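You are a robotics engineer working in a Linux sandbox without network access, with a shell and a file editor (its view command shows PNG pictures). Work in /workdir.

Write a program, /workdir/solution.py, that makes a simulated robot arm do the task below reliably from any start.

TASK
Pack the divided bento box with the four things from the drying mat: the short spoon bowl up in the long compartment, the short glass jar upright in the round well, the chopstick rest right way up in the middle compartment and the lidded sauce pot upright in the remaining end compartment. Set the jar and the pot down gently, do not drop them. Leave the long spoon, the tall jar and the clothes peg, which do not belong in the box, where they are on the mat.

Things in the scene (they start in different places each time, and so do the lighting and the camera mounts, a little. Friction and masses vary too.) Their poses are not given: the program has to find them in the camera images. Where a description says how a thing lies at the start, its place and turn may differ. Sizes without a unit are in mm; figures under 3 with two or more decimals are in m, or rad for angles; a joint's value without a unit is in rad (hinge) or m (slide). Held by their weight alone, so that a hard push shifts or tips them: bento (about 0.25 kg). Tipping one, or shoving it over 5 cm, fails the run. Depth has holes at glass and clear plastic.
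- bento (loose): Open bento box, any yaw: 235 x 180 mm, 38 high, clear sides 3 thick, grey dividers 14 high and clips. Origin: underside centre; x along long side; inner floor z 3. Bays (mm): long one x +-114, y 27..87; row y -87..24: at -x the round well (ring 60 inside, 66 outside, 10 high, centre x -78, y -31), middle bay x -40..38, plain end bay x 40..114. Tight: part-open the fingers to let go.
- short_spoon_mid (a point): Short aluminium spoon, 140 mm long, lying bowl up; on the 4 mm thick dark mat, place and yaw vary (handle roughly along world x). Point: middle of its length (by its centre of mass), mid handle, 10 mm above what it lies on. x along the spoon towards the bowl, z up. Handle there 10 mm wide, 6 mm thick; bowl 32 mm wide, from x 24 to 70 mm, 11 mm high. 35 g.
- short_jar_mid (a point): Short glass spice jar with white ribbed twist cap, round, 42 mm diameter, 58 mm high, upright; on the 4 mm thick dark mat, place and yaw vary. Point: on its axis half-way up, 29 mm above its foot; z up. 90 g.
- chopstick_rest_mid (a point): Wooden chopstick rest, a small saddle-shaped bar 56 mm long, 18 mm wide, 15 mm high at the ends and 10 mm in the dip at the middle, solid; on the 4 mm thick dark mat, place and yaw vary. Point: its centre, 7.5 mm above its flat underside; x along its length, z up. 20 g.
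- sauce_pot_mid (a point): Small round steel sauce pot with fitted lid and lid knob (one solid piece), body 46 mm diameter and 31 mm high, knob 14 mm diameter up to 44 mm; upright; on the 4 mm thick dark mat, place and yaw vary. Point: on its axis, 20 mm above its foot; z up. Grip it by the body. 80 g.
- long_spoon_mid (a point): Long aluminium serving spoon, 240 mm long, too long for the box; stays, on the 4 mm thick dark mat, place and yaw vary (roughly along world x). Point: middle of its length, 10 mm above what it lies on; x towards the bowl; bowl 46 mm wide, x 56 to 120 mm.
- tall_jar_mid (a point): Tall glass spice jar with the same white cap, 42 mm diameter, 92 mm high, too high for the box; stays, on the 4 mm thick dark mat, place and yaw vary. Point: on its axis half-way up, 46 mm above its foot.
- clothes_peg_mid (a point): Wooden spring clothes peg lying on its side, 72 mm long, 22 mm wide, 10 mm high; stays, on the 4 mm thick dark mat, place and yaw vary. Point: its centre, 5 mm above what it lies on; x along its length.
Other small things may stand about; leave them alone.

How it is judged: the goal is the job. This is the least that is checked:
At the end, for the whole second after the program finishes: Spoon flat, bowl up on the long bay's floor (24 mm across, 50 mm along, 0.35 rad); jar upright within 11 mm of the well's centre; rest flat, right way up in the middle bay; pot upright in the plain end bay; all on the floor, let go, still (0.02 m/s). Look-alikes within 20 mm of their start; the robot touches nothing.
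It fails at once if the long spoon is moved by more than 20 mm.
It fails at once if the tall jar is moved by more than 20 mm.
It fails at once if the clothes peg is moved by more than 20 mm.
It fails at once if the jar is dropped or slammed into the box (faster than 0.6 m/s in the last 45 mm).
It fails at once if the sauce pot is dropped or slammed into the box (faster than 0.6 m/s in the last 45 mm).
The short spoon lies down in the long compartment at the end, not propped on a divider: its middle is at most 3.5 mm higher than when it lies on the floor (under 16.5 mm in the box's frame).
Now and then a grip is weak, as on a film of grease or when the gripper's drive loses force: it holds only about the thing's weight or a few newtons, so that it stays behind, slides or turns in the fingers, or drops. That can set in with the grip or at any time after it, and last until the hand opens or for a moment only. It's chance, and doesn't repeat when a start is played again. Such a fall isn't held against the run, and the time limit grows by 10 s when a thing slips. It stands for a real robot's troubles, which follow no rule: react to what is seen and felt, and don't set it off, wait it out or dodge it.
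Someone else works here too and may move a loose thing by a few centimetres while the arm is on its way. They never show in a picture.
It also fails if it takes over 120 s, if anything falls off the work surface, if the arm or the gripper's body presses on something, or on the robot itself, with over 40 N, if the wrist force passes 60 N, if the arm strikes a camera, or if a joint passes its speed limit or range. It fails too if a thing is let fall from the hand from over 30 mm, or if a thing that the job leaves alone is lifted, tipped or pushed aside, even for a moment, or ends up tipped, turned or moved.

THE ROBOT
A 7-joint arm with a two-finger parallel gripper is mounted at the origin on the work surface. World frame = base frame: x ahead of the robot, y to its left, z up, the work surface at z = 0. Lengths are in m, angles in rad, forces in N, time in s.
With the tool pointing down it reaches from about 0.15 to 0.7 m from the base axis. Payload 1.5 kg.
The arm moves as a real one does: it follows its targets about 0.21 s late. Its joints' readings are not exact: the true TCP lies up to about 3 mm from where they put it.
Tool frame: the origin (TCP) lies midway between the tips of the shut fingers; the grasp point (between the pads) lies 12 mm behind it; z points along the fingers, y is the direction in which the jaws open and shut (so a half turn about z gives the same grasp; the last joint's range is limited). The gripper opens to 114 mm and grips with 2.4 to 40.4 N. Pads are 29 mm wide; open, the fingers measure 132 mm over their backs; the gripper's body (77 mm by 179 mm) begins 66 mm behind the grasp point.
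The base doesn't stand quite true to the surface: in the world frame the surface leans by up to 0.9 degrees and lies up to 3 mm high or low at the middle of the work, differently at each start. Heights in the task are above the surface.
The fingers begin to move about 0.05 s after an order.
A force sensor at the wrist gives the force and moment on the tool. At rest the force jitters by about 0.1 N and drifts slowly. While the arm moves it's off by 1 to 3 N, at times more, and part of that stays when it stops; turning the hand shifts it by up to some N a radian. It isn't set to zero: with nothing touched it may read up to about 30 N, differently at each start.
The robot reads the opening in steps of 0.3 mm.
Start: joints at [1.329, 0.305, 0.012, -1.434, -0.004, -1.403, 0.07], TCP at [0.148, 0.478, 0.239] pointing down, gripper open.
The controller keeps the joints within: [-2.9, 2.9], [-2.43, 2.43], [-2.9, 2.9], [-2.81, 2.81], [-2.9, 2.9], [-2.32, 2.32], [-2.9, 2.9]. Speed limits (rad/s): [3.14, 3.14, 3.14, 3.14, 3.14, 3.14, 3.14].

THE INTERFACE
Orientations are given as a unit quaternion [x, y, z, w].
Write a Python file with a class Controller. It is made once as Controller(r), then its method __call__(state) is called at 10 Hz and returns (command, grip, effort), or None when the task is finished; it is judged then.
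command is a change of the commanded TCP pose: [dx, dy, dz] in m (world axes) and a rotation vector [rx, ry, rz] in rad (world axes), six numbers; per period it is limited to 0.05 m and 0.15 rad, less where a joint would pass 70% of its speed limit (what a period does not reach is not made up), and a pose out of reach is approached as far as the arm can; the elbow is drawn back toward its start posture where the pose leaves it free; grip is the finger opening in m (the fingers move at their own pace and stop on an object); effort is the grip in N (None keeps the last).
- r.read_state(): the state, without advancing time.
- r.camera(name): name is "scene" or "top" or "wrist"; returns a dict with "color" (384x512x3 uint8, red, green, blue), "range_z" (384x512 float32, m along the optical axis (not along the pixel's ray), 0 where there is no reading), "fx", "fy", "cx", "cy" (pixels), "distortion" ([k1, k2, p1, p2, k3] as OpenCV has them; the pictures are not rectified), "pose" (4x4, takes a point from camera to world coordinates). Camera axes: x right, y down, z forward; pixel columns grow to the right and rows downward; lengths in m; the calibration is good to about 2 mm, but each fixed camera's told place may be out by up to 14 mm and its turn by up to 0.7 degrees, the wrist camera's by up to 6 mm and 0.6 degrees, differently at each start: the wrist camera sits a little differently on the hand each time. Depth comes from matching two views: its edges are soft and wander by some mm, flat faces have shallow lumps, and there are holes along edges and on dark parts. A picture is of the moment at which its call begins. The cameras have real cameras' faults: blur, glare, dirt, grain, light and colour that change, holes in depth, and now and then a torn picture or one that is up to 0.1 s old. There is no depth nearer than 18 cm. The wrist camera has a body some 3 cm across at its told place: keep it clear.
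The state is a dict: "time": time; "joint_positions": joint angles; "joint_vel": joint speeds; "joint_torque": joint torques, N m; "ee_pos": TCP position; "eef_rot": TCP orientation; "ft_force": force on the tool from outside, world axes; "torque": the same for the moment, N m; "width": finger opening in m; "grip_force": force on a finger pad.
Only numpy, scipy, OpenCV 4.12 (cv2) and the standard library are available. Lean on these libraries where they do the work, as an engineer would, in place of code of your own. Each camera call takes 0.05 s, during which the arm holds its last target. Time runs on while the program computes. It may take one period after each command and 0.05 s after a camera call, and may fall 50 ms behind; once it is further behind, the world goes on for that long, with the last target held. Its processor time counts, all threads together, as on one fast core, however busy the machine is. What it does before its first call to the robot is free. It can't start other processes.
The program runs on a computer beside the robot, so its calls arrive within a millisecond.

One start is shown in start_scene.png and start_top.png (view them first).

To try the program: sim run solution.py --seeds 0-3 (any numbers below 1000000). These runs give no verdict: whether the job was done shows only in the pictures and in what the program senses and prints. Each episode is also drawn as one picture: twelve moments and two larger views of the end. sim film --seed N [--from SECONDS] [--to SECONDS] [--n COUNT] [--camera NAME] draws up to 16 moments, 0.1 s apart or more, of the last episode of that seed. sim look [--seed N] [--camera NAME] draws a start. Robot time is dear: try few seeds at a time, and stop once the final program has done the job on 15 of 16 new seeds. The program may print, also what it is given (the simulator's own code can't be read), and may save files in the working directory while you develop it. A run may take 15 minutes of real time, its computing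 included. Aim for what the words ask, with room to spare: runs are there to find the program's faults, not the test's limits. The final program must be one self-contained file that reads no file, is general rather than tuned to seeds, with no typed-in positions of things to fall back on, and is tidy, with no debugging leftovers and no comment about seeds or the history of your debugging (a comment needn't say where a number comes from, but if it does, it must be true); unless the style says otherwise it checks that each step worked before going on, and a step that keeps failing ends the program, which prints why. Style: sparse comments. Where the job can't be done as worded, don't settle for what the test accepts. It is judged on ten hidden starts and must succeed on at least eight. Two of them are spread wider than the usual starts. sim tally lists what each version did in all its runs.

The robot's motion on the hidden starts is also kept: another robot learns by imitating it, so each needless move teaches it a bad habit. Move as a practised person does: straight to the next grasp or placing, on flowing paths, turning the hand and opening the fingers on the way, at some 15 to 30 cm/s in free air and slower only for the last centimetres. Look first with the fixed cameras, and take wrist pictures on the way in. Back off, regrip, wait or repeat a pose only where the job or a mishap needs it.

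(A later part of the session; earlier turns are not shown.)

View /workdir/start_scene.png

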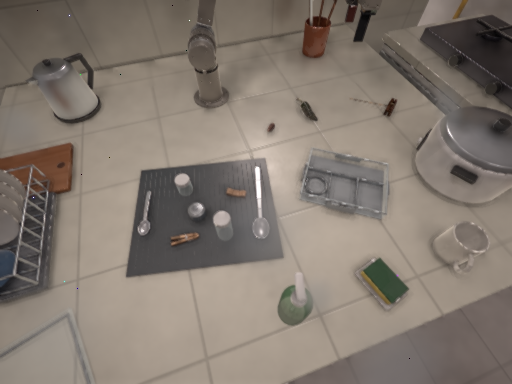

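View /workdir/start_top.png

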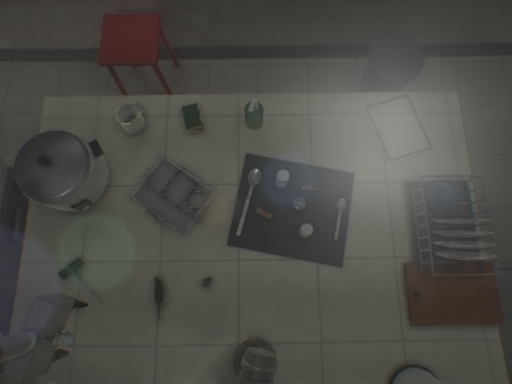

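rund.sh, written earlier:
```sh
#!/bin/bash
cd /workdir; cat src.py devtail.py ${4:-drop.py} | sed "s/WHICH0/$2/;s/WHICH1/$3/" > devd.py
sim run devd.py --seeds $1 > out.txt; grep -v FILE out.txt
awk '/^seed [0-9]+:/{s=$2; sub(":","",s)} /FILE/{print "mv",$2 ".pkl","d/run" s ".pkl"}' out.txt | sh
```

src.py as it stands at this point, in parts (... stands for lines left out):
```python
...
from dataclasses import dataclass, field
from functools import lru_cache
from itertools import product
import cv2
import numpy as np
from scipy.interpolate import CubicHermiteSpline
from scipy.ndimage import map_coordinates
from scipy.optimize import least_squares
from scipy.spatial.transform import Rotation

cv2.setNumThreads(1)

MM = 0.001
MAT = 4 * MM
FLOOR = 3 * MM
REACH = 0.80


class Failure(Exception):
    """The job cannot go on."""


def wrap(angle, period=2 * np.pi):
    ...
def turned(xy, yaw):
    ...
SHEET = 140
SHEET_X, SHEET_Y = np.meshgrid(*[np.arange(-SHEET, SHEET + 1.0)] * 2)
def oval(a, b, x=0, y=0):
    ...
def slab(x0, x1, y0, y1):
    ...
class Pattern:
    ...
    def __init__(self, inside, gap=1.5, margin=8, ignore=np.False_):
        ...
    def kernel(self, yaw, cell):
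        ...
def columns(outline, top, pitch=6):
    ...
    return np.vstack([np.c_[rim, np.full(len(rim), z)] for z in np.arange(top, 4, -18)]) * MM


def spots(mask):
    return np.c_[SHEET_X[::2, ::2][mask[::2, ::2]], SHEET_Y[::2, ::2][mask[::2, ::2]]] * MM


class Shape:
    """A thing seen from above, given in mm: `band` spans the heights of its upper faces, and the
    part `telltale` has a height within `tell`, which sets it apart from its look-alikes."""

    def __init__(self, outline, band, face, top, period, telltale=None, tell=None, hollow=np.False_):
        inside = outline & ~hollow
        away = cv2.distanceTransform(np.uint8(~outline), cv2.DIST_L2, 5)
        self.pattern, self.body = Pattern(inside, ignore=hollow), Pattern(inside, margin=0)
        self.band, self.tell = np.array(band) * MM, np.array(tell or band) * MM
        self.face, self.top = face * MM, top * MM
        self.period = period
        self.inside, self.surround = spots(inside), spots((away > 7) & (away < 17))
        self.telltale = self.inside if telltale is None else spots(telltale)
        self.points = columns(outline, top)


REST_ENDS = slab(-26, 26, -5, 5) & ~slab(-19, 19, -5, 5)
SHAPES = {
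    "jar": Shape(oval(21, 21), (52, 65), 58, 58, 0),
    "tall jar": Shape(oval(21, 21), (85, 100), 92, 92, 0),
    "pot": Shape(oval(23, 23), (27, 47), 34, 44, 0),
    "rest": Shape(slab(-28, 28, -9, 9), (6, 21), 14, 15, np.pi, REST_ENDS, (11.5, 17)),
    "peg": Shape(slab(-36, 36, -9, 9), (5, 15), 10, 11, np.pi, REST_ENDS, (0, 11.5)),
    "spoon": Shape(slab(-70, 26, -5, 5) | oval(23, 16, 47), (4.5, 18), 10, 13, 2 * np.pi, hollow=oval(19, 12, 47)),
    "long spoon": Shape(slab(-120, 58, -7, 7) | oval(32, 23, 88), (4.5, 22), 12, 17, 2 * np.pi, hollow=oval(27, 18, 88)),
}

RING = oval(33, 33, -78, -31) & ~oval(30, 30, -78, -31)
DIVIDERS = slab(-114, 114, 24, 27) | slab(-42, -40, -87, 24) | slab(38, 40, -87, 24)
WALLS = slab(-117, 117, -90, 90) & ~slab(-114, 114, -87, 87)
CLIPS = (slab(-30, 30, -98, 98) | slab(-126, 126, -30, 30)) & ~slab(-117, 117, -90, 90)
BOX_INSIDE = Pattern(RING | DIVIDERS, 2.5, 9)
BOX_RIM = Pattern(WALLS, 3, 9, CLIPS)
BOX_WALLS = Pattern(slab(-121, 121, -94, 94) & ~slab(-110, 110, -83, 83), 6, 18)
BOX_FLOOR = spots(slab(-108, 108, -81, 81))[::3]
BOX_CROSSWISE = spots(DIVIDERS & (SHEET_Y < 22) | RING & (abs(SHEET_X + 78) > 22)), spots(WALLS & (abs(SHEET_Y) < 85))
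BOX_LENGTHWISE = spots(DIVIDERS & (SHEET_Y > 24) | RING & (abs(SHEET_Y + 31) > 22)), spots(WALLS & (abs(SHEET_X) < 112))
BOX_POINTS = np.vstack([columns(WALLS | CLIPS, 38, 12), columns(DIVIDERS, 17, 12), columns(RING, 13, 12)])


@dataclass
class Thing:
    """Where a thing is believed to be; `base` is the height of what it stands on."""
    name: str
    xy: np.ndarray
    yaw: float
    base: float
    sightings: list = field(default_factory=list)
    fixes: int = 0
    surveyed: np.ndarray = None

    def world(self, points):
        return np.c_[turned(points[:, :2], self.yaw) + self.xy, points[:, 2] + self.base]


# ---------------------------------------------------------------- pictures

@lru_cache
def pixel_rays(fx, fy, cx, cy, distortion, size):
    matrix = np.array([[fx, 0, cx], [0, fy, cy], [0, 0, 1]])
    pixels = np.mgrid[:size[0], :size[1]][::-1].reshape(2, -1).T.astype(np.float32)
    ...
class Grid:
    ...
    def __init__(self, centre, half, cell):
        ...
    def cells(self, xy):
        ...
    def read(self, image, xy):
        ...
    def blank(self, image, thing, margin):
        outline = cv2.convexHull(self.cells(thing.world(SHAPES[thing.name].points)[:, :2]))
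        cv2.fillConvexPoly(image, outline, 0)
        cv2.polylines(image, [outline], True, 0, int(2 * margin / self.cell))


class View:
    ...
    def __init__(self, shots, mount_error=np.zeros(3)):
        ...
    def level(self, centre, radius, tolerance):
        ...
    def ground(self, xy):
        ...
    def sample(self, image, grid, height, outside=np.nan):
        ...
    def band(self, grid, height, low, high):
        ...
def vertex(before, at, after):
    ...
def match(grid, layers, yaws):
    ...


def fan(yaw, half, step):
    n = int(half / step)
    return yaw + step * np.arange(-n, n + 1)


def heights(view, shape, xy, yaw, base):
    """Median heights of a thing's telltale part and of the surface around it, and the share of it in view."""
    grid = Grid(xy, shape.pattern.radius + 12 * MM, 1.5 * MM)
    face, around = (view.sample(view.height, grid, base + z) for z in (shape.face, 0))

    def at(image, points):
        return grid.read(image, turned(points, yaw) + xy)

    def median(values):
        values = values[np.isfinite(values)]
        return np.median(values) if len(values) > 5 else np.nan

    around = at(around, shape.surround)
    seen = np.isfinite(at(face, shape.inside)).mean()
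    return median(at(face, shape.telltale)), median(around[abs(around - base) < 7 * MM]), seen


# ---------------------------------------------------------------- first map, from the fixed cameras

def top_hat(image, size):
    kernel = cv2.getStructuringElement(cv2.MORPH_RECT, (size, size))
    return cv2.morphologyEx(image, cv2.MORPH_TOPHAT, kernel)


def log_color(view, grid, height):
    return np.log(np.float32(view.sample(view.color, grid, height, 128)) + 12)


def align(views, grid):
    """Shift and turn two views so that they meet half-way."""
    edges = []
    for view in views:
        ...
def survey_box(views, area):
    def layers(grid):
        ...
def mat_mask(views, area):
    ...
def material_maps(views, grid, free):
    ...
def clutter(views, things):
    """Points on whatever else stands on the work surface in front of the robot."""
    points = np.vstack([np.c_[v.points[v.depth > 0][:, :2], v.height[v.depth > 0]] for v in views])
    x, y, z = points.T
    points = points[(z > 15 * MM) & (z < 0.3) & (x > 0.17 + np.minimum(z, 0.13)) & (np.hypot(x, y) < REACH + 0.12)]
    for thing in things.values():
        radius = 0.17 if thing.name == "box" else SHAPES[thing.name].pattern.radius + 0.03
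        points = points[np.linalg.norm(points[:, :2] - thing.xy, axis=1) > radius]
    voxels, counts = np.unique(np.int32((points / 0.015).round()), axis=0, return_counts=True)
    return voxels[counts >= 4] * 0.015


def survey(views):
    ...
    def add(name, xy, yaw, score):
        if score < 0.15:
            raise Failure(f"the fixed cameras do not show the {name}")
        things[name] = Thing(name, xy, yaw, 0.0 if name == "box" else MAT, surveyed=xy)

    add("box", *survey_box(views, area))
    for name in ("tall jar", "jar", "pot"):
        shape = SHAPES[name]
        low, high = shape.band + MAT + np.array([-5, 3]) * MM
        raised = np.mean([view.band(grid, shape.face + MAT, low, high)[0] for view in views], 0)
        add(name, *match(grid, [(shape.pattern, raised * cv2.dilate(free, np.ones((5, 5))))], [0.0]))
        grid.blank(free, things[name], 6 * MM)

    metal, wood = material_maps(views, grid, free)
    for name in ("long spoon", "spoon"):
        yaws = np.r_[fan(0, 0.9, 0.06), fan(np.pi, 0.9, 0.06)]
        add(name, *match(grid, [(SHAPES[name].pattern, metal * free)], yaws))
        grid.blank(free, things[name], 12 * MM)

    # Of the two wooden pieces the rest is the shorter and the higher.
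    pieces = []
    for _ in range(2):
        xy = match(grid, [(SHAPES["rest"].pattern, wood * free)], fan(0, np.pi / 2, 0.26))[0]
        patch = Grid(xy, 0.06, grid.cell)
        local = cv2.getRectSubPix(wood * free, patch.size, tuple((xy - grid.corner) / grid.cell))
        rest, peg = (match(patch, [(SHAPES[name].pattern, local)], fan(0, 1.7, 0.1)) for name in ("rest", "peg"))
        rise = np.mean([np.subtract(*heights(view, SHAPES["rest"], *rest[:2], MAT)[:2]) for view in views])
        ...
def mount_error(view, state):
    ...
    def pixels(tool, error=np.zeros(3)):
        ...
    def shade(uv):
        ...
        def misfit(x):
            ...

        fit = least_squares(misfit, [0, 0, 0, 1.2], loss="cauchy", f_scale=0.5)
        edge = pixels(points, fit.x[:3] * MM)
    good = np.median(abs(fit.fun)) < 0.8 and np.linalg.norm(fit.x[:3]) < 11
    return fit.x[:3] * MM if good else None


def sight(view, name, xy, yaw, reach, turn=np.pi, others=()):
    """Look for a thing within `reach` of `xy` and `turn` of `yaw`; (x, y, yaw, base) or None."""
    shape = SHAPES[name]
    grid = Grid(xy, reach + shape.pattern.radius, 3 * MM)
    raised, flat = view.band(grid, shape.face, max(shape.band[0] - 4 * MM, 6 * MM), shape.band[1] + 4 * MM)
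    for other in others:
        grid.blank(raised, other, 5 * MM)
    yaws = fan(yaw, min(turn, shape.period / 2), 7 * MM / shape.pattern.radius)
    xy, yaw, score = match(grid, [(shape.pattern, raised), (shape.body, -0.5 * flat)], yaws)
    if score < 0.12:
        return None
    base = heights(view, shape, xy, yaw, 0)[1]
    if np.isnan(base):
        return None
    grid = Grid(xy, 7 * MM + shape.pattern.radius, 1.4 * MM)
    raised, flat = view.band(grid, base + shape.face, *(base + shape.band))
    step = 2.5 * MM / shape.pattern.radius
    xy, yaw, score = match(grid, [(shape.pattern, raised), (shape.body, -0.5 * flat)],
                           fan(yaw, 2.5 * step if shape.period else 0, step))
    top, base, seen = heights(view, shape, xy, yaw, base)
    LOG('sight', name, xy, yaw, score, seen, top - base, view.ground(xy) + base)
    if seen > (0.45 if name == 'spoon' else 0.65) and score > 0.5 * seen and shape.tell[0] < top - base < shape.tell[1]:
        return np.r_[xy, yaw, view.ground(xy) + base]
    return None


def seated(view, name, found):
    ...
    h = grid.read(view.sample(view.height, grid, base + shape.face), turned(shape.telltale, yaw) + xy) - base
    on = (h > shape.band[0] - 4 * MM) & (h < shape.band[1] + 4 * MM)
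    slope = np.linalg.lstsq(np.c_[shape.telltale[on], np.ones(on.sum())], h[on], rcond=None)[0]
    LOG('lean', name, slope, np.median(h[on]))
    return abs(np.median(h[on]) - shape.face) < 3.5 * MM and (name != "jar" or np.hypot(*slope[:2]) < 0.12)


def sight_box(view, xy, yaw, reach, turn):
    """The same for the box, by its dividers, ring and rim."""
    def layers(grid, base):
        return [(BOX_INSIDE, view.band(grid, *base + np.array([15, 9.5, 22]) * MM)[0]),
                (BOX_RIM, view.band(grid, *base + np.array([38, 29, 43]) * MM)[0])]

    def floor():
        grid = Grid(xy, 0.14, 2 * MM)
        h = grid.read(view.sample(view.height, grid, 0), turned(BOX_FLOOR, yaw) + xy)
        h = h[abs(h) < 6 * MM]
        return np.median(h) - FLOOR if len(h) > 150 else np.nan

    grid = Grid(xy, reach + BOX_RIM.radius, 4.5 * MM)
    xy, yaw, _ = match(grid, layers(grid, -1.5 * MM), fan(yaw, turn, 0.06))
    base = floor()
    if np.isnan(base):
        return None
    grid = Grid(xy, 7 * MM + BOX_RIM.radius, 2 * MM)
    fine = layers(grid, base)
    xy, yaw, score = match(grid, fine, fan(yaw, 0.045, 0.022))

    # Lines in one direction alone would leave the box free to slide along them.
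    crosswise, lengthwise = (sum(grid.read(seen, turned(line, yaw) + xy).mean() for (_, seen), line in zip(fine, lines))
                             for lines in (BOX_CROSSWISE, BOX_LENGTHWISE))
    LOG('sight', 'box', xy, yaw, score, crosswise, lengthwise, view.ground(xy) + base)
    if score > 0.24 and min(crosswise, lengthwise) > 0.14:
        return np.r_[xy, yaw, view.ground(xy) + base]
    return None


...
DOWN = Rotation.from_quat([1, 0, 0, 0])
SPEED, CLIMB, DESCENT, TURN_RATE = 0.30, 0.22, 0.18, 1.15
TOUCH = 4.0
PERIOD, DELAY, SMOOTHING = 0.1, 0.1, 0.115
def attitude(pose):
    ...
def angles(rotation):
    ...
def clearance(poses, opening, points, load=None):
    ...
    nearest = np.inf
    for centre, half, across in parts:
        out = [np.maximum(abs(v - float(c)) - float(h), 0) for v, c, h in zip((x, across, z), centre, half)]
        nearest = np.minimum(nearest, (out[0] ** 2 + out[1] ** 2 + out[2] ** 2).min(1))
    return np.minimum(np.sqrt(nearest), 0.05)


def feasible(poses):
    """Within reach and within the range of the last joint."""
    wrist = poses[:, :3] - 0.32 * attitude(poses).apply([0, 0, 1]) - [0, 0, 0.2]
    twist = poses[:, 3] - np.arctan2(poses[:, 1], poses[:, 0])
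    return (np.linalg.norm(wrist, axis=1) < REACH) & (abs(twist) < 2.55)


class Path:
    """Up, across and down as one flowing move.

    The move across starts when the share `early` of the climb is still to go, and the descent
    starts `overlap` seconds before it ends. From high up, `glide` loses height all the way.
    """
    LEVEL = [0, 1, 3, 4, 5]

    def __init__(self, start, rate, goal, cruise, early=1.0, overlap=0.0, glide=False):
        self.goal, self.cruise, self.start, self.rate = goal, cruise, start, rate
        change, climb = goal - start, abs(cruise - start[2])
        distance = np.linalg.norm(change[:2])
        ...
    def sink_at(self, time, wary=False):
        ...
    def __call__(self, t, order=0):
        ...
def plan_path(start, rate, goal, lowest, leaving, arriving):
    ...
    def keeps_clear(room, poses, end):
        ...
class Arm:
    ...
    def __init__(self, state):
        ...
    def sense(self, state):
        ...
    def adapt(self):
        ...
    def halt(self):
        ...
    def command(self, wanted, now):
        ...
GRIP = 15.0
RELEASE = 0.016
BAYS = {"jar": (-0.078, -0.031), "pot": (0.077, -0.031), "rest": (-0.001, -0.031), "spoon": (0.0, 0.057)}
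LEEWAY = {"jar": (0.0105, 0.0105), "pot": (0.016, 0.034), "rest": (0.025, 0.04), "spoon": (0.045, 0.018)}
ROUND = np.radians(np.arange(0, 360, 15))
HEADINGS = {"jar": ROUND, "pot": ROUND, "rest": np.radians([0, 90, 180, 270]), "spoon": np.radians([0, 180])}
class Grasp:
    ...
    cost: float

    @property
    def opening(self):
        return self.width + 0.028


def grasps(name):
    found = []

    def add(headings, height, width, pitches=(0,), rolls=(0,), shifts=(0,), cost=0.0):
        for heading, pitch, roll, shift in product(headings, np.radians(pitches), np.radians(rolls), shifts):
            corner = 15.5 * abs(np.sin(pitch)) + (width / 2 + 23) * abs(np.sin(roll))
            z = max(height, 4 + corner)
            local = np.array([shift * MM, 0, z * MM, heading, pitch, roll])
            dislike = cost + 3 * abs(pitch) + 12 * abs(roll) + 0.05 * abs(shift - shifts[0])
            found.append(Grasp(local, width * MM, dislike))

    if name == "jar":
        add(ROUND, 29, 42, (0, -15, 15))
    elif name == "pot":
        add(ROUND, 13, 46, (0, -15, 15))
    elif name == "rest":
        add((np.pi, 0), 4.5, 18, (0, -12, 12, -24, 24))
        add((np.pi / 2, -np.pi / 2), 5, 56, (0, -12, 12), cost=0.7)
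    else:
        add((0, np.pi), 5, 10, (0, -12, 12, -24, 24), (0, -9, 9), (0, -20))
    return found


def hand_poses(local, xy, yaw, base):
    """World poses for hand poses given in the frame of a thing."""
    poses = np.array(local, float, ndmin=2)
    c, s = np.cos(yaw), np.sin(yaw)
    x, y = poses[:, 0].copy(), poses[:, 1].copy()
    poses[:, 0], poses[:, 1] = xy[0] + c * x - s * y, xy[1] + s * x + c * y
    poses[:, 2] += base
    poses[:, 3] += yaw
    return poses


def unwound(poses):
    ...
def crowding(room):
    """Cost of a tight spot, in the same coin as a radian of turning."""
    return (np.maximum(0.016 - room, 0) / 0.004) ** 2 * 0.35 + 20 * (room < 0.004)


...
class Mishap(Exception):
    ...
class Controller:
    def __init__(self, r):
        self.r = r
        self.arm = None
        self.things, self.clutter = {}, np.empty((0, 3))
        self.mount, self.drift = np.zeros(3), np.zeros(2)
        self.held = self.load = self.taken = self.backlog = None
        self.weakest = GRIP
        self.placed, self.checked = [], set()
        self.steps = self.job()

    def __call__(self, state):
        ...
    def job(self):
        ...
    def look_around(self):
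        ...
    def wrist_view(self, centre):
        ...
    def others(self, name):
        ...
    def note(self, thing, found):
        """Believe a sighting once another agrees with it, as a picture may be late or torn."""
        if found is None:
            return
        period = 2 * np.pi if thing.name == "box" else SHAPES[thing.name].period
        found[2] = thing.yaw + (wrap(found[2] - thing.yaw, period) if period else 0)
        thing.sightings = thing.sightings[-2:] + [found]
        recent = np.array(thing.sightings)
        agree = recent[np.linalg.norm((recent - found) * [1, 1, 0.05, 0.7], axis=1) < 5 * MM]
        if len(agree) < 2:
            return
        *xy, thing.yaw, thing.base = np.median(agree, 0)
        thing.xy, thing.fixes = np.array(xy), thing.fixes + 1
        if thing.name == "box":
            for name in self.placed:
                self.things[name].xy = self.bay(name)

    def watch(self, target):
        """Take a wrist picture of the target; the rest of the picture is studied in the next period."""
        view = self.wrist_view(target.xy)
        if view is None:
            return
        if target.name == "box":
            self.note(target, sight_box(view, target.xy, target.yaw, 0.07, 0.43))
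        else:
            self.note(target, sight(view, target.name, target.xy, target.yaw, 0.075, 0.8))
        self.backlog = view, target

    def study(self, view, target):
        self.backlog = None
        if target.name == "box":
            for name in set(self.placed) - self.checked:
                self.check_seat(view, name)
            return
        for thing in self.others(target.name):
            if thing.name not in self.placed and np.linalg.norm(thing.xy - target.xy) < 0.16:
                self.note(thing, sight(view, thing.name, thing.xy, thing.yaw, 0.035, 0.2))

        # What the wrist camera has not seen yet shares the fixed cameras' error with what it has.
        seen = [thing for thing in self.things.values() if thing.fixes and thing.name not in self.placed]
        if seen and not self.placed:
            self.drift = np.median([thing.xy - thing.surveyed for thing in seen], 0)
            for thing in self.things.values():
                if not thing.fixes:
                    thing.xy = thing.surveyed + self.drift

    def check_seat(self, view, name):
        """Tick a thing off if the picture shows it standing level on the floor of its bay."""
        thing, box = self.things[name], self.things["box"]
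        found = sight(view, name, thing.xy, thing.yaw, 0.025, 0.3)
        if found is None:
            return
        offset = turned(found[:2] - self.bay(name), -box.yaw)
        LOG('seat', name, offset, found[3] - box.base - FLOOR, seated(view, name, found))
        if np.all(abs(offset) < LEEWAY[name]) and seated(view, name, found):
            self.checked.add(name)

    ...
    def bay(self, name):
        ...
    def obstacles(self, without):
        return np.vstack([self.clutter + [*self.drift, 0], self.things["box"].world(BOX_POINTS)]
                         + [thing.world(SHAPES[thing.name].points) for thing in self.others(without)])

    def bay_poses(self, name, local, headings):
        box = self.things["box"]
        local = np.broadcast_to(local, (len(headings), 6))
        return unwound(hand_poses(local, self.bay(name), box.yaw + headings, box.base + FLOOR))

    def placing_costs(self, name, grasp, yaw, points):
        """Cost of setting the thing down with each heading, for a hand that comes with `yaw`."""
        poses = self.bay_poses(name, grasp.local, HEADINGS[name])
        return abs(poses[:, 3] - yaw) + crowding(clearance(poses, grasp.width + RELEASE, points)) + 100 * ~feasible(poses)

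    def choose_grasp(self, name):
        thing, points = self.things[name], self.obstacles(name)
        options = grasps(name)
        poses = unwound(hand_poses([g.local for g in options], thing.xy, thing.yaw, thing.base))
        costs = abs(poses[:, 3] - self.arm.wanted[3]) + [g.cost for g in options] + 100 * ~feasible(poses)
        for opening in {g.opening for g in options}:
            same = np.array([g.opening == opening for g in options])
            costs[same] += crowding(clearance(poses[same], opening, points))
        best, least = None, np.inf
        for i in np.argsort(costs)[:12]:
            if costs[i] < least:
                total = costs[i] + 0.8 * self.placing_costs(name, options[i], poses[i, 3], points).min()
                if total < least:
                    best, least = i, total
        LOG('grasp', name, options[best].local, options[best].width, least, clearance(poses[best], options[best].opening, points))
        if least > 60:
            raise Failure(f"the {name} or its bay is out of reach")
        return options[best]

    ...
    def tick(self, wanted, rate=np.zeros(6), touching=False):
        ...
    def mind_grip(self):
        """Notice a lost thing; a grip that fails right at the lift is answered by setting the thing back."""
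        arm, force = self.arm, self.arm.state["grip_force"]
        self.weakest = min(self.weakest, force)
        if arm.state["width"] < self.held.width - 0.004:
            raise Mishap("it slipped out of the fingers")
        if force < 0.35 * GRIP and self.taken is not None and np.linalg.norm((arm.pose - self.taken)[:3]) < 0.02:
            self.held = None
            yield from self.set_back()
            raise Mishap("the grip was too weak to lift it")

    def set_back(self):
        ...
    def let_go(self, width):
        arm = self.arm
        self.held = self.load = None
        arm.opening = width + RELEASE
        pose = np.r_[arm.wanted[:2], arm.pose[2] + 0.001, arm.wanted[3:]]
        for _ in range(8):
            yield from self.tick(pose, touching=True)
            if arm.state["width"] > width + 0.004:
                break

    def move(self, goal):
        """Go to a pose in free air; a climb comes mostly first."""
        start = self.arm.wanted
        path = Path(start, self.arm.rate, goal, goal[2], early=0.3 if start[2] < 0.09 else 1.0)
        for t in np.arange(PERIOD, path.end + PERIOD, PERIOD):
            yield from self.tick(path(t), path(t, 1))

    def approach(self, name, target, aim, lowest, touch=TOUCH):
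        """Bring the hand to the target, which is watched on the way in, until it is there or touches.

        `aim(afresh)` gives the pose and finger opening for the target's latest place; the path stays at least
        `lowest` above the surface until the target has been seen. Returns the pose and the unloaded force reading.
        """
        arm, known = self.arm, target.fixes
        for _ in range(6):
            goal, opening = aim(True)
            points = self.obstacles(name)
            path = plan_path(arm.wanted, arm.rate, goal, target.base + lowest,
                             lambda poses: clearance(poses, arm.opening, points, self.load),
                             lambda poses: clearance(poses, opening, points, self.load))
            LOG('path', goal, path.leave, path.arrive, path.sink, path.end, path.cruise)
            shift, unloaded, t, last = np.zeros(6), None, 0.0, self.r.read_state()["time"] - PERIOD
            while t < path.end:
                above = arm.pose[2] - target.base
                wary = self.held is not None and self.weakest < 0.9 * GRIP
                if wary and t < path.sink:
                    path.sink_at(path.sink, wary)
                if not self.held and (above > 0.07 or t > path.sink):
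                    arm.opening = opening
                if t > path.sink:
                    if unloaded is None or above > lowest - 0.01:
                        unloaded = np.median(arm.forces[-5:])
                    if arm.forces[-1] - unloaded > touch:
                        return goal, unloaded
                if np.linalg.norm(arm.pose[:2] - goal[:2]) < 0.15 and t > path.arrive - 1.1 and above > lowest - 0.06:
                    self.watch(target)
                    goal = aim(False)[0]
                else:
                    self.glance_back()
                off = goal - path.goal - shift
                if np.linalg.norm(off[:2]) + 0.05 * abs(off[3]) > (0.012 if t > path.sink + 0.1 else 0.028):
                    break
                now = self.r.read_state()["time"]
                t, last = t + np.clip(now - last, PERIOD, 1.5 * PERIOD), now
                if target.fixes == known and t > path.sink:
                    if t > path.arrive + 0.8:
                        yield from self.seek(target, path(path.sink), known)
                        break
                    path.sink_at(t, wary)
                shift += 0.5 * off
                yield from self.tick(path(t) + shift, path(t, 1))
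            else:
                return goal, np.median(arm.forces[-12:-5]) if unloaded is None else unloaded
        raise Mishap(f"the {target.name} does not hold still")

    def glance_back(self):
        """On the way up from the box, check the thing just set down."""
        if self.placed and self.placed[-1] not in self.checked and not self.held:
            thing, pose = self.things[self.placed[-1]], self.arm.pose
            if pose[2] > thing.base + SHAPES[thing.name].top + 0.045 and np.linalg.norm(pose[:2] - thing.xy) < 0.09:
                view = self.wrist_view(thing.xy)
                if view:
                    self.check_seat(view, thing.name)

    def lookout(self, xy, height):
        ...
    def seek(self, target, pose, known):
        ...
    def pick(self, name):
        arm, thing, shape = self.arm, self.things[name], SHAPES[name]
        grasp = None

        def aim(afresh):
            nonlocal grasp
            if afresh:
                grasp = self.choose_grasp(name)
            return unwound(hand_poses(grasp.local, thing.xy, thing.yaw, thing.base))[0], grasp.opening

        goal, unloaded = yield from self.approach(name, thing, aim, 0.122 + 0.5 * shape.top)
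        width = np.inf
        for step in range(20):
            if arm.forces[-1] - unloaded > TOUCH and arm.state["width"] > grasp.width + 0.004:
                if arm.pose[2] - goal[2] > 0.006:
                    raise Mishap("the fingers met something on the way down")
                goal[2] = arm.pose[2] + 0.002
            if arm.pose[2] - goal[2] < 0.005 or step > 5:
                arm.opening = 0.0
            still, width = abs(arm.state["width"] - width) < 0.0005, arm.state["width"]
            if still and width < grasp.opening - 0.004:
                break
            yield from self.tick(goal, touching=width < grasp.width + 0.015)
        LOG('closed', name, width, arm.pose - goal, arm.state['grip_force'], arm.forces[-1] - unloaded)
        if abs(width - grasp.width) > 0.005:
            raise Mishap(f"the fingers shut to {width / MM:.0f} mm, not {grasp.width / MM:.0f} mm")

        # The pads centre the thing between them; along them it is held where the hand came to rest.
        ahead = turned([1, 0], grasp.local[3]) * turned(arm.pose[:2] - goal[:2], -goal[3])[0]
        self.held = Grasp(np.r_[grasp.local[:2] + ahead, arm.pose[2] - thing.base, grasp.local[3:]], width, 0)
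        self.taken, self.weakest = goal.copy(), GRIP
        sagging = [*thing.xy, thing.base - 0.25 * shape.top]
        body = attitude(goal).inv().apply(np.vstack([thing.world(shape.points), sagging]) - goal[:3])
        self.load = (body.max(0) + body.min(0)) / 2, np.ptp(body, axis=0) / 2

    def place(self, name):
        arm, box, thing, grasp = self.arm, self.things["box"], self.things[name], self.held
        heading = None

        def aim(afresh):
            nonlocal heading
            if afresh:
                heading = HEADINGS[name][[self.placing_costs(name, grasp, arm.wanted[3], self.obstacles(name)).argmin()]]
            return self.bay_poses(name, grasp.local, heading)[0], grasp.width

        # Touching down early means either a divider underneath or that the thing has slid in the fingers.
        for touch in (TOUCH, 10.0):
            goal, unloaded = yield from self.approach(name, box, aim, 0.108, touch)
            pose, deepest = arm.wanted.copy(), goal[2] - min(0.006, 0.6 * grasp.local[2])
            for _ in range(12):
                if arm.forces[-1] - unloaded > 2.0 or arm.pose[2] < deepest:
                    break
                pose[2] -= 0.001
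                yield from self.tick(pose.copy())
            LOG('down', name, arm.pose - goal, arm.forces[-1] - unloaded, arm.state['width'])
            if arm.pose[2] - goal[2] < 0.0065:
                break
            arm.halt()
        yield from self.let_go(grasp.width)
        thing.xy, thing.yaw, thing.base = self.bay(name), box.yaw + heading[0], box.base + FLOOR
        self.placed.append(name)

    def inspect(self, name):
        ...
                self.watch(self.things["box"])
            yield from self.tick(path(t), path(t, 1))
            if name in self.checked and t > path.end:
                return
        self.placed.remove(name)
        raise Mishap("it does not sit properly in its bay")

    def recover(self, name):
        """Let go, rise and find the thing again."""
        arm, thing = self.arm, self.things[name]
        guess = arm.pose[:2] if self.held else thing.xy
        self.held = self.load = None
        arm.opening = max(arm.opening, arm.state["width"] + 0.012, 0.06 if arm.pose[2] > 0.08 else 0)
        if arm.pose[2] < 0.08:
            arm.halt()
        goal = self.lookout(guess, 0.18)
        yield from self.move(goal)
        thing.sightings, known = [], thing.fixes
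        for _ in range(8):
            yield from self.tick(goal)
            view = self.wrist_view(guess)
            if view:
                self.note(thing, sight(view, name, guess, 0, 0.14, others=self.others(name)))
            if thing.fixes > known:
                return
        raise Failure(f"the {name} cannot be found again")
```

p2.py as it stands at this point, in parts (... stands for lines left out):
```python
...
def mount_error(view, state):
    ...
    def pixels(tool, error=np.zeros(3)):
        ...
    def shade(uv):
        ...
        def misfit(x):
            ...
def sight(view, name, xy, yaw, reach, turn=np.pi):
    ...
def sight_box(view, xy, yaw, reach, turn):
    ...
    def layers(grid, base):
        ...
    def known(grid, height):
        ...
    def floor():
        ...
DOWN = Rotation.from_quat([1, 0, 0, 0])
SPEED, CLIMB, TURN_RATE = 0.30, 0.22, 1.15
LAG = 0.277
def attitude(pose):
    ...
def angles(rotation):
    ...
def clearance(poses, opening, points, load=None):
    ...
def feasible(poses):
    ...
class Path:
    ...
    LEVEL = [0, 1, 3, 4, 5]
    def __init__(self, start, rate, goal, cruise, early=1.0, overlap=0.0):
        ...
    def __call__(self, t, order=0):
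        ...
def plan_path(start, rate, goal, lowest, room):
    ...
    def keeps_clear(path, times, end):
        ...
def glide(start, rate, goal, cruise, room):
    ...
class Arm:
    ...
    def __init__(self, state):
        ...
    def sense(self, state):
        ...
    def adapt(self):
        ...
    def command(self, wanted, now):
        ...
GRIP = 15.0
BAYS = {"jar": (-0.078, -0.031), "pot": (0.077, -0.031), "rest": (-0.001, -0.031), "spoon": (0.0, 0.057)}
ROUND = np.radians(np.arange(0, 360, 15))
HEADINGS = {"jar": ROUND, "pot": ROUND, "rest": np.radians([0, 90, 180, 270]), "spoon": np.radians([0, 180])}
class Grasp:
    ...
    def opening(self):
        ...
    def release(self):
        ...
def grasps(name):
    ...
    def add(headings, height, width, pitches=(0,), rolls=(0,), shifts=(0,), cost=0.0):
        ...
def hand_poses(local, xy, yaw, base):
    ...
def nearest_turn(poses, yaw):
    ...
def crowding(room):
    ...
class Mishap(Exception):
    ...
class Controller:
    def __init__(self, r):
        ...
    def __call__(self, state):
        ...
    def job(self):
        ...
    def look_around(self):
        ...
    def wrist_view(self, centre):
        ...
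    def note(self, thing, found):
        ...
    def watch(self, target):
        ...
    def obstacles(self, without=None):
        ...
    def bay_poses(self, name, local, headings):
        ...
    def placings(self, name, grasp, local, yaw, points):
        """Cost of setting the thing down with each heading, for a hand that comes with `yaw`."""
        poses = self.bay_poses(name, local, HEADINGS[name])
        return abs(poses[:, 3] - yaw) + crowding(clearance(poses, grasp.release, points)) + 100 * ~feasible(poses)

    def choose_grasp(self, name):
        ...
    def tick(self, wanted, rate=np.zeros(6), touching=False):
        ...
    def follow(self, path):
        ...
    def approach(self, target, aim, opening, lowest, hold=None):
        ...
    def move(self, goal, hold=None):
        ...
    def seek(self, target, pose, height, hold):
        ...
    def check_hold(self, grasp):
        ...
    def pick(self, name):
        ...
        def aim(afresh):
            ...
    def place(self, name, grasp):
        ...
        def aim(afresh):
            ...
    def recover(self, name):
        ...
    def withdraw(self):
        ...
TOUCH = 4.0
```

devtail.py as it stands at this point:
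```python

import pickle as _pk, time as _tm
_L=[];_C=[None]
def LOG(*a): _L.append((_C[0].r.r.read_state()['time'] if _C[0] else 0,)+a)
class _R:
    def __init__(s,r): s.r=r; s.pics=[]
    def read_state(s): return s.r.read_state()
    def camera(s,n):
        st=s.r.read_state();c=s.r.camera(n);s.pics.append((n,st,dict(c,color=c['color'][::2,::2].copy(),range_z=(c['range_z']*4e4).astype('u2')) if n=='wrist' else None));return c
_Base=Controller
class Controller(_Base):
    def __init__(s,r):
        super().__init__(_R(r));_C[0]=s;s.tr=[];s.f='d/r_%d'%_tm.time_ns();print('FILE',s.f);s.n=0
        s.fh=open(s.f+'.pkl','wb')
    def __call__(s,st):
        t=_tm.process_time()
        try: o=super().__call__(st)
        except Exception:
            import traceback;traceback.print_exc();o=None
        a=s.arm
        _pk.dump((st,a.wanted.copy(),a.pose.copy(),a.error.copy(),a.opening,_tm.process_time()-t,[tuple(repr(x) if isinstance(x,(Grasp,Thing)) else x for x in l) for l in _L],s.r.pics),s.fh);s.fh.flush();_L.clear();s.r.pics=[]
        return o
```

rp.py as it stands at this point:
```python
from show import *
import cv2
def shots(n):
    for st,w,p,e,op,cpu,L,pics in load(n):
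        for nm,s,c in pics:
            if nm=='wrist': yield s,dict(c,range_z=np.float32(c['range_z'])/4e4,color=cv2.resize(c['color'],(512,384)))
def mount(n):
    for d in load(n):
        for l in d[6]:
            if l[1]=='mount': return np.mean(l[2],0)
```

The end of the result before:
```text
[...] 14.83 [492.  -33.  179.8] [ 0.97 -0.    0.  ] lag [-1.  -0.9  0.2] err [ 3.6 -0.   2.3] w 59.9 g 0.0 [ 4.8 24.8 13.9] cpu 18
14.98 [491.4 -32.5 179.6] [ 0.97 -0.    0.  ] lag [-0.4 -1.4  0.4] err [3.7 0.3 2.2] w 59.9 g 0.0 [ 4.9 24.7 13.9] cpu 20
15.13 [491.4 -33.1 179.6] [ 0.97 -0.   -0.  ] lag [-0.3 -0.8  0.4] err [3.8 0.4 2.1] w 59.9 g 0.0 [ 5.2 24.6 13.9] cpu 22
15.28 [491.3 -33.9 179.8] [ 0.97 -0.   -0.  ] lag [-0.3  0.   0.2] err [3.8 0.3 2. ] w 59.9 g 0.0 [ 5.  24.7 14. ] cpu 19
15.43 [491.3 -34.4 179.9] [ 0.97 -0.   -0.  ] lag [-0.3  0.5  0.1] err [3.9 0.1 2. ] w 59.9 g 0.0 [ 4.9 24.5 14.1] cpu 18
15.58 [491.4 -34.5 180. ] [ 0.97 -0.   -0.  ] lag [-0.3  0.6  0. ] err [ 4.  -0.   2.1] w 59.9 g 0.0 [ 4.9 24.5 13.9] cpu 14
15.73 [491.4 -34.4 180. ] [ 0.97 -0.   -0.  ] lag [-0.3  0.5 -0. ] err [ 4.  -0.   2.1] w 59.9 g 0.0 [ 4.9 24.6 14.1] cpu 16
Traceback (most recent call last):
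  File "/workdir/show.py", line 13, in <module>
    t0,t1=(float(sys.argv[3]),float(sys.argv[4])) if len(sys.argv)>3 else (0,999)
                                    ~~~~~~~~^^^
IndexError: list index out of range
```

```bash
cd /workdir; python3 - <<'E'
s=open('src.py').read()
def rep(a,b):
    global s
    assert s.count(a)>=1,a
    s=s.replace(a,b)
def between(a,b,new):
    global s
    i=s.index(a);j=s.index(b,i);s=s[:i]+new+s[j:]
between("class Shape:","RING = ",'''class Shape:
    """A thing in one posture, seen from above and given in mm.

    `band` spans the heights of its upper faces. Its `high` part has a height within `tell`, usually
    `face`, and stands at least `step` above its `low` part: that tells look-alikes and postures apart.
    """

    def __init__(self, outline, band, face, top, period, tell=None, high=None, low=None, step=0,
                 hollow=np.False_, glass=None):
        hollow = hollow if glass is None else glass
        inside = outline & ~hollow
        away = cv2.distanceTransform(np.uint8(~outline), cv2.DIST_L2, 5)
        self.pattern, self.body = Pattern(inside, ignore=hollow), Pattern(inside, margin=0)
        self.glass = None if glass is None else Pattern(glass, margin=0)
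        self.radius = np.hypot(SHEET_X, SHEET_Y)[away <= 8].max() * MM
        self.band, self.tell = np.array(band) * MM, np.array(tell or band) * MM
        self.face, self.top, self.step, self.period = face * MM, top * MM, step * MM, period
        self.inside, self.surround = spots(inside), spots((away > 7) & (away < 17))
        self.high = self.inside if high is None else spots(high)
        self.low = None if low is None else spots(low)
        self.points = columns(outline, top)


FULL_TURN = 2 * np.pi
REST_MIDDLE = slab(-10, 10, -5, 5)
REST_ENDS = slab(-26, 26, -5, 5) & ~slab(-19, 19, -5, 5)
SHAPES = {
    "jar": Shape(oval(21, 21), (52, 65), 58, 58, 0),
    "tall jar": Shape(oval(21, 21), (85, 100), 92, 92, 0),
    "pot": Shape(oval(23, 23), (27, 47), 43, 44, 0, (38, 47), oval(5, 5), oval(19, 19) & ~oval(11, 11), 5),
    "rest": Shape(slab(-28, 28, -9, 9), (6, 21), 14, 15, np.pi, (11.5, 17), REST_ENDS, REST_MIDDLE, 2),
    "peg": Shape(slab(-36, 36, -9, 9), (5, 15), 10, 11, np.pi, (-2, 11.5), REST_ENDS),
    "spoon": Shape(slab(-70, 26, -5, 5) | oval(23, 16, 47), (4.5, 18), 11, 13, FULL_TURN, (7, 15),
                   slab(-20, 20, -3, 3), oval(12, 7, 47), 2, hollow=oval(19, 12, 47)),
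    "long spoon": Shape(slab(-120, 58, -7, 7) | oval(32, 23, 88), (4.5, 22), 12, 17, FULL_TURN, hollow=oval(27, 18, 88)),
    "lying jar": Shape(slab(-29, 29, -19, 19), (27, 47), 38, 42, FULL_TURN, (35, 45), glass=slab(-29, 14, -19, 19)),
    "lying pot": Shape(slab(-15, 18, -21, 21) | slab(18, 28, -7, 7), (24, 51), 42, 46, FULL_TURN, (38, 49),
                       slab(-12, 12, -6, 6), slab(-12, 12, -20, 20) & ~slab(-12, 12, -16, 16), 4),
    "lying rest": Shape(slab(-28, 28, -7, 7) & ~oval(20, 5.5, 0, 8), (11, 23), 18, 18, FULL_TURN, (16.3, 21)),
}
# For a thing that has fallen over: how it is turned from upright, and the height of its middle lying and upright.
FALLEN = {
    "lying jar": (Rotation.from_euler("y", np.pi / 2), 21 * MM, 29 * MM),
    "lying pot": (Rotation.from_euler("y", np.pi / 2), 22 * MM, 15.5 * MM),
    "lying rest": (Rotation.from_euler("x", -np.pi / 2), 9 * MM, 7.5 * MM),
}

''')
rep("    def __init__(self, outline, band, face, top, period, tell=None, high","    def __init__(self, outline, band, face, top, period, tell=None, high")
rep('''`band` spans the heights of its upper faces. Its `high` part has a height within `tell`, usually
    `face`, and stands''','''`band` spans the heights of its upper faces, which lie mostly at `face`. Its `high` part has
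    a height within `tell` and stands''')
rep("(27, 47), 43, 44, 0, (38, 47)","(27, 47), 34, 44, 0, (39, 48)")
rep('''    surveyed: np.ndarray = None
''','''    surveyed: np.ndarray = None
    fallen: bool = False
    perched: bool = False

    @property
    def posture(self):
        return "lying " + self.name if self.fallen else self.name

    @property
    def points(self):
        return self.world(BOX_POINTS if self.name == "box" else SHAPES[self.posture].points)
''')
rep("thing.world(SHAPES[thing.name].points)[:, :2]","thing.points[:, :2]")
rep('''self.things["box"].world(BOX_POINTS)]
                         + [thing.world(SHAPES[thing.name].points) for thing in self.others(without)])''','''self.things["box"].points]
                         + [thing.points for thing in self.others(without)])''')
between("def heights(","# ---------------------------------------------------------------- first map",'''def median(values):
    values = values[np.isfinite(values)]
    return np.median(values) if len(values) > 5 else np.nan


def relief(view, shape, xy, yaw, base):
    """Median heights of a shape's high and low parts and of the surface around it, and the share of it in view."""
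    grid = Grid(xy, shape.radius + 12 * MM, 1.5 * MM)

    def at(points, height):
        return grid.read(view.sample(view.height, grid, base + height), turned(points, yaw) + xy)

    around = at(shape.surround, 0)
    high = median(at(shape.high, max(shape.face, shape.tell.mean())))
    low = np.nan if shape.low is None else median(at(shape.low, shape.face))
    return high, low, median(around[abs(around - base) < 7 * MM]), np.isfinite(at(shape.inside, shape.face)).mean()


''')
rep('''np.subtract(*heights(view, SHAPES["rest"], *rest[:2], MAT)[:2])''','''np.subtract(*relief(view, SHAPES["rest"], *rest[:2], MAT)[:3:2])''')
between("def sight(view","def sight_box",'''def sight(view, posture, xy, yaw, reach, turn, perched=False, others=(), clutter=()):
    """Look for a shape within `reach` of `xy` and `turn` of `yaw`: (x, y, yaw, base, quality) or None.

    A `perched` thing may rest on something, so that it stands higher than the surface around it.
    """
    shape = SHAPES[posture]
    slack = 18 * MM if perched else 0

    def fit(grid, base, low, high, yaws):
        raised, flat = view.band(grid, base + shape.face + slack / 2, base + low, base + high + slack)
        for other in others:
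            if SHAPES[other.posture].top + 5 * MM > low:
                grid.blank(raised, other, 4 * MM)
        for point in clutter:
            cv2.circle(raised, tuple(map(int, grid.cells(point[:2]))), int(0.02 / grid.cell), 0, -1)
        layers = [(shape.pattern, raised), (shape.body, -0.5 * flat)]
        if shape.glass:
            layers.append((shape.glass, -0.4 * (raised + flat)))
        return match(grid, layers, yaws)

    xy, yaw, score = fit(Grid(xy, reach + shape.radius, 3 * MM), 0, max(shape.band[0] - 4 * MM, 6 * MM),
                         shape.band[1] + 4 * MM, fan(yaw, min(turn, shape.period / 2), 7 * MM / shape.radius))
    base = relief(view, shape, xy, yaw, 0)[2] if score > 0.12 else np.nan
    if np.isnan(base):
        return None
    step = 2.5 * MM / shape.radius
    xy, yaw, score = fit(Grid(xy, 7 * MM + shape.radius, 1.4 * MM), base, *shape.band,
                         fan(yaw, 2.5 * step if shape.period else 0, step))
    high, low, base, seen = relief(view, shape, xy, yaw, base)
    LOG('sight', posture, xy, yaw, score, seen, high - base, high - low, view.ground(xy) + base)
    if perched:
        base = np.clip(high - shape.tell.mean(), base, base + slack)
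    in_view = seen > (0.45 if posture == "spoon" else 0.65) and score > 0.5 * seen
    unlike = high - base < shape.tell[0] or high - base > shape.tell[1] or high - low < shape.step
    if in_view and not unlike and np.isfinite(base):
        return np.r_[xy, yaw, view.ground(xy) + base, score / seen - 0.3 * np.isnan(high)]
    return None


def lean(view, found):
    """Slope of a sighted jar's cap."""
    shape, xy = SHAPES["jar"], found[:2]
    grid = Grid(xy, shape.radius, 1.5 * MM)
    top = found[3] - view.ground(xy) + shape.face
    inner = 0.8 * shape.inside
    h = grid.read(view.sample(view.height, grid, top), inner + xy)
    on = abs(h - top) < 10 * MM
    return np.hypot(*np.linalg.lstsq(np.c_[inner[on], np.ones(on.sum())], h[on], rcond=None)[0][:2])


''')
rep("return np.r_[xy, yaw, view.ground(xy) + base]\n    return None\n\n\n# ----","return np.r_[xy, yaw, view.ground(xy) + base, score]\n    return None\n\n\n# ----")
rep('''        period = 2 * np.pi if thing.name == "box" else SHAPES[thing.name].period
''','''        found, period = found[:4], FULL_TURN if thing.name == "box" else SHAPES[thing.posture].period
''')
rep("self.note(target, sight(view, target.name, target.xy, target.yaw, 0.075, 0.8))","others = self.others(target.name) if target.perched or target.fallen else ()\n            self.note(target, sight(view, target.posture, target.xy, target.yaw, 0.075, 0.8, target.perched, others))")
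rep("sight(view, thing.name, thing.xy, thing.yaw, 0.035, 0.2)","sight(view, thing.posture, thing.xy, thing.yaw, 0.035, 0.2)")
rep("found[3] - box.base - FLOOR, seated(view, name, found))","found[3] - box.base - FLOOR, found[4], lean(view, found) if name == 'jar' else 0)")
rep("if np.all(abs(offset) < LEEWAY[name]) and seated(view, name, found):","if np.all(abs(offset) < LEEWAY[name]) and (name != \"jar\" or lean(view, found) < 0.12):")
rep('''SHAPES[thing.name].pattern.radius + 0.03''','''SHAPES[thing.name].radius + 0.03''')
rep("def grasps(name):","def grasps(posture):")
rep('''    if name == "jar":
        add(ROUND, 29''','''    if posture in FALLEN:
        # Lean over the thing's top, so that leaning as far the other way stands it up.
        heading, width, middle, ahead = {"lying jar": (0, 42, 21, 8), "lying pot": (0, 45, 22, 7),
                                         "lying rest": (np.pi / 2, 56, 9, 3)}[posture]
        for flip, pitch in product((0, 1), np.radians([30, 45, 58])):
            z = max(middle - 9 * np.cos(pitch), 3.5 + 15.5 * np.sin(pitch))
            xy = turned([ahead - 12 * np.sin(pitch), 0], heading)
            local = np.r_[xy * MM, z * MM, heading + flip * np.pi, -pitch if flip else pitch, 0]
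            found.append(Grasp(local, width * MM, 3 * abs(pitch - np.pi / 4)))
    elif posture == "jar":
        add(ROUND, 29''')
rep('elif name == "pot":','elif posture == "pot":');rep('elif name == "rest":','elif posture == "rest":')
rep('''def hand_poses(''','''def stood_up(local, posture):
    """The same hold once the thing is upright, raised if the fingertips would reach below its foot."""
    if posture not in FALLEN:
        return local
    fall, lying, upright = FALLEN[posture]
    pose = np.r_[fall.inv().apply(local[:3] - [0, 0, lying]) + [0, 0, upright], angles(fall.inv() * attitude(local))]
    pose[2] = max(pose[2], 0.003 + 0.0155 * abs(np.sin(pose[4])))
    return pose


def hand_poses(''')
between("def feasible(","class Path:",'''def feasible(poses):
    """Within reach, and within the ranges of the last two joints."""
    pointing = attitude(poses).apply([0, 0, 1])
    wrist = poses[:, :3] - HAND * pointing - [0, 0, SHOULDER]
    span, azimuth = np.linalg.norm(wrist, axis=1), np.arctan2(wrist[:, 1], wrist[:, 0])
    bend = np.arccos(np.clip((FOREARM ** 2 + span ** 2 - UPPER_ARM ** 2) / (2 * FOREARM * span), -1, 1))
    slope = np.arcsin(wrist[:, 2] / span) - bend
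    forearm = np.c_[np.cos(slope) * np.cos(azimuth), np.cos(slope) * np.sin(azimuth), np.sin(slope)]
    flex = np.arccos((forearm * pointing).sum(1))
    twist = abs(poses[:, 3] - azimuth) + 0.5 * np.arccos(np.clip(-pointing[:, 2], -1, 1))
    return (span < REACH) & (flex < 2.25) & (twist < 2.55)


''')
rep("REACH = 0.80","REACH = 0.80\nSHOULDER, UPPER_ARM, FOREARM, HAND = 0.202, 0.438, 0.372, 0.319")
rep('''    def placing_costs(self, name, grasp, yaw, points):''','''    def placing_costs(self, name, local, width, yaw, points):''')
rep("poses = self.bay_poses(name, grasp.local, HEADINGS[name])","poses = self.bay_poses(name, local, HEADINGS[name])")
rep("clearance(poses, grasp.width + RELEASE, points)","clearance(poses, width + RELEASE, points)")
rep("options = grasps(name)","options = grasps(thing.posture)")
rep('''                total = costs[i] + 0.8 * self.placing_costs(name, options[i], poses[i, 3], points).min()
''','''                local = stood_up(options[i].local, thing.posture)
                total = costs[i] + 0.8 * self.placing_costs(name, local, options[i].width, poses[i, 3], points).min()
''')
rep('''        if least > 60:
            raise Failure(f"the {name} or its bay is out of reach")''','''        if least > 60:
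            raise Failure(f"there is no way to take the {thing.posture} to its bay without hitting something")''')
rep("+ 20 * (room < 0.004)","+ 20 * (room < 0.004) + 100 * (room < 0.001)")
rep('''                heading = HEADINGS[name][[self.placing_costs(name, grasp, arm.wanted[3], self.obstacles(name)).argmin()]]''','''                costs = self.placing_costs(name, grasp.local, grasp.width, arm.wanted[3], self.obstacles(name))
                heading = HEADINGS[name][[costs.argmin()]]''')
rep("arm, thing, shape = self.arm, self.things[name], SHAPES[name]\n","arm, thing = self.arm, self.things[name]\n        shape = SHAPES[thing.posture]\n")
rep('''        self.held = Grasp(np.r_[grasp.local[:2] + ahead, arm.pose[2] - thing.base, grasp.local[3:]], width, 0)
''','''        local = np.r_[grasp.local[:2] + ahead, arm.pose[2] - thing.base, grasp.local[3:]]
        self.held = Grasp(stood_up(local, thing.posture), width, 0)
''')
rep("np.vstack([thing.world(shape.points), sagging])","np.vstack([thing.points, sagging])")
rep('''        self.placed.append(name)''','''        thing.fallen = thing.perched = False
        self.placed.append(name)''')
rep('''            thing, pose = self.things[self.placed[-1]], self.arm.pose''','''            thing, pose = self.things[self.placed[-1]], self.arm.pose''')
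rep('''        self.weakest = min(self.weakest, force)
''','''        self.weakest = min(self.weakest, force)
        if force > 0.2:
            self.last_held = arm.pose[:2] + 0.2 * arm.rate[:2]
''')
rep("self.held = self.load = self.taken = self.backlog = None","self.held = self.load = self.taken = self.last_held = self.backlog = None")
rep("self.taken, self.weakest = goal.copy(), GRIP","self.taken, self.last_held, self.weakest = goal.copy(), thing.xy, GRIP")
rep(" and self.taken is not None and "," and ")
i=s.index("    def recover(self, name):")
s=s[:i]+'''    def recover(self, name):
        """Rise and find the thing again, in whatever posture it has come to rest."""
        arm, thing = self.arm, self.things[name]
        guess = self.last_held if self.held else thing.xy
        self.held = self.load = None
        arm.opening = max(arm.opening, arm.state["width"] + 0.012)
        if arm.pose[2] < 0.08:
            arm.halt()
        for offset in ((0, 0), (0.16, 0), (0, 0.2), (-0.16, 0), (0, -0.2)):
            spot = guess + offset
            goal = self.lookout(spot, 0.17)
            if any(offset) and clearance(np.linspace(arm.wanted, goal, 12), arm.opening, self.obstacles(name)).min() < 0.025:
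                continue
            yield from self.move(goal)
            for _ in range(5):
                yield from self.tick(goal)
                if self.search(thing, spot):
                    return
        raise Failure(f"the {name} is lost, or lies in a way that the hand cannot put right")

    def search(self, thing, spot):
        """Try one picture for each posture of the thing; True once two pictures agree."""
        view = self.wrist_view(spot)
        if view is None:
            return False
        clutter = np.unique(self.clutter[:, :2], axis=0) + self.drift
        around = self.others(thing.name), clutter[np.linalg.norm(clutter - spot, axis=1) < 0.3]
        for perched in (False, True):
            finds = []
            for fallen, posture in enumerate((thing.name, "lying " + thing.name)):
                if posture in SHAPES:
                    for yaw in (0, np.pi) if SHAPES[posture].period > np.pi else (0,):
                        found = sight(view, posture, spot, yaw, 0.14, np.pi / 2 + 0.1, perched, *around)
                        finds += [] if found is None else [(found[4], fallen, found)]
            if finds:
                _, thing.fallen, found = max(finds, key=lambda find: find[0])
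                thing.perched, known = perched, thing.fixes
                if not thing.sightings:
                    thing.yaw = found[2]
                self.note(thing, found)
                return thing.fixes > known
        return False
'''
rep('''        self.held = self.load = None
        arm.opening = max(''','''        self.held, self.load, thing.sightings = None, None, []
        arm.opening = max(''')
rep("lowest, touch=TOUCH):","lowest, touch=TOUCH):")
rep('''        arm, known = self.arm, target.fixes
''','''        arm, known = self.arm, target.fixes - target.fallen
''')
open('src.py','w').write(s)
d=open('devtail.py').read()
d=d.replace("color=c['color'][::2,::2].copy(),","color=c['color'][::3,::3].copy(),").replace("s.fh.flush();","s.fh.flush();").replace("if n=='wrist' else None))","if n=='wrist' and s.n<170 else None));s.n+=1").replace("s.r=r; s.pics=[]","s.r=r; s.pics=[]; s.n=0")
open('devtail.py','w').write(d)
E
sed -i "s/if nm=='wrist':/if nm=='wrist' and c:/" rp.py
cat > tip.py <<'E'

_Dev=Controller
class Controller(_Dev):
    done=False
    def place(s,name):
        if name!=list(BAYS)[WHICH0] or s.done:
            yield from super().place(name);return
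        s.done=True;a=s.arm;th=s.things[name];box=s.things['box']
        c=np.mean([t.xy for t in s.things.values() if t.name!='box'],0)
        p=a.wanted.copy();p[2]=.17;yield from s.move(p)
        spot=np.array([.36,0.]) ; pts=s.obstacles(name)
        cand=np.array([[x,y] for x in np.arange(.35,.62,.02) for y in np.arange(-.35,.35,.02)])
        spot=cand[np.argmax(np.linalg.norm(cand[:,None]-pts[:,:2],axis=2).min(1))]
        p=np.r_[spot,.17,np.arctan2(spot[1],spot[0])+np.random.default_rng(_tm.time_ns()).uniform(-1.5,1.5),0,0]
        p[5 if name=='rest' and s.held.width<.03 else 4]=-1.05
        yield from s.move(p);p=p.copy();p[2]=.065 if name=='rest' else .05;yield from s.move(p)
        for _ in range(4): yield from s.tick(p)
        s.held=None;a.opening=.08
        for _ in range(8): yield from s.tick(p)
        th.xy=spot;raise Mishap('staged')
E
OMP_NUM_THREADS=1 python3 - <<'E'
from rp import *
import src as S
out=[]
S.LOG=lambda *a:out.append(a)
for n in range(8):
    m=mount(n);D=load(n);sh={round(s['time'],2):c for s,c in shots(n)}
    for d in D:
        for l in d[6]:
            if l[1]=='sight' and l[2] in('pot','rest','spoon') and round(l[0]-.05,2) in sh and l[6]>.5:
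                v=S.View([sh[round(l[0]-.05,2)]],m)
                if v.level(l[3],.16,.0009):
                    k=len(out);r=S.sight(v,l[2],l[3],l[4],.03,.3)
                    if len(out)>k: out[-1]=out[-1]+(r is not None,)
for nm in('pot','rest','spoon'):
    a=np.array([[o[4],o[5],o[6]*1e3,o[7]*1e3,o[-1]] for o in out if o[1]==nm],float);print(nm,len(a),np.isnan(a).mean(0),a[:,-1].mean());print(np.nanpercentile(a,[0,3,50,97,100],axis=0))
E
./rund.sh 14 0 0 tip.py; ./rund.sh 15 1 0 tip.py; ./rund.sh 16 2 0 tip.py
```

```text
pot 44 [0. 0. 0. 0. 0.] 0.9545454545454546
[[ 0.5924  0.6413 42.474   8.03    0.    ]
 [ 0.62    0.6478 42.4885  8.1009  0.29  ]
 [ 0.9094  0.9418 43.0189  8.5862  1.    ]
 [ 0.9412  0.9671 43.6797  8.9691  1.    ]
 [ 0.95    0.9715 43.781   9.1024  1.    ]]
rest 64 [0.     0.     0.     0.0156 0.    ] 0.890625
[[ 0.2442  0.2874  5.2387 -4.3101  0.    ]
 [ 0.4227  0.5369 13.1874  2.9176  0.    ]
 [ 0.8034  0.9004 14.5959  4.6551  1.    ]
 [ 0.8937  0.9962 14.9964  5.0921  1.    ]
 [ 0.9089  1.     15.0417  5.1697  1.    ]]
spoon 44 [0. 0. 0. 0. 0.] 1.0
[[ 0.4094  0.4986 11.8361  9.1089  1.    ]
 [ 0.4173  0.5051 11.8753  9.3059  1.    ]
 [ 0.5944  0.6986 12.2166  9.8122  1.    ]
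 [ 0.8506  0.9831 12.5784 10.4805  1.    ]
 [ 0.8618  0.9915 12.7629 10.5155  1.    ]]
seed 14: ran (50.97 s, 0.12 s of it while the program computed)
  peaks (forces smoothed over 0.04 s; joint_speed as a share of its limit): {'wrist_N': 6.46, 'joint_speed': 0.74}
  printed:
    The jar: staged.
    All four things are packed.
seed 14 drawn, picture: /workdir/pics/film_53_14.png
1 run
seed 15: ran (41.22 s, 0.12 s of it while the program computed)
  peaks (forces smoothed over 0.04 s; joint_speed as a share of its limit): {'wrist_N': 7.35, 'joint_speed': 0.72}
  printed:
    The pot: staged.
    All four things are packed.
seed 15 drawn, picture: /workdir/pics/film_54_15.png
1 run
seed 16: ran (58.04 s, 0.19 s of it while the program computed)
  peaks (forces smoothed over 0.04 s; joint_speed as a share of its limit): {'wrist_N': 6.23, 'joint_speed': 0.71}; upsets: ['bento was moved 20 mm at 8.6 s']
  printed:
    The rest: staged.
    The spoon: the grip was too weak to lift it.
    All four things are packed.
seed 16 drawn, picture: /workdir/pics/film_55_16.png
1 run
```

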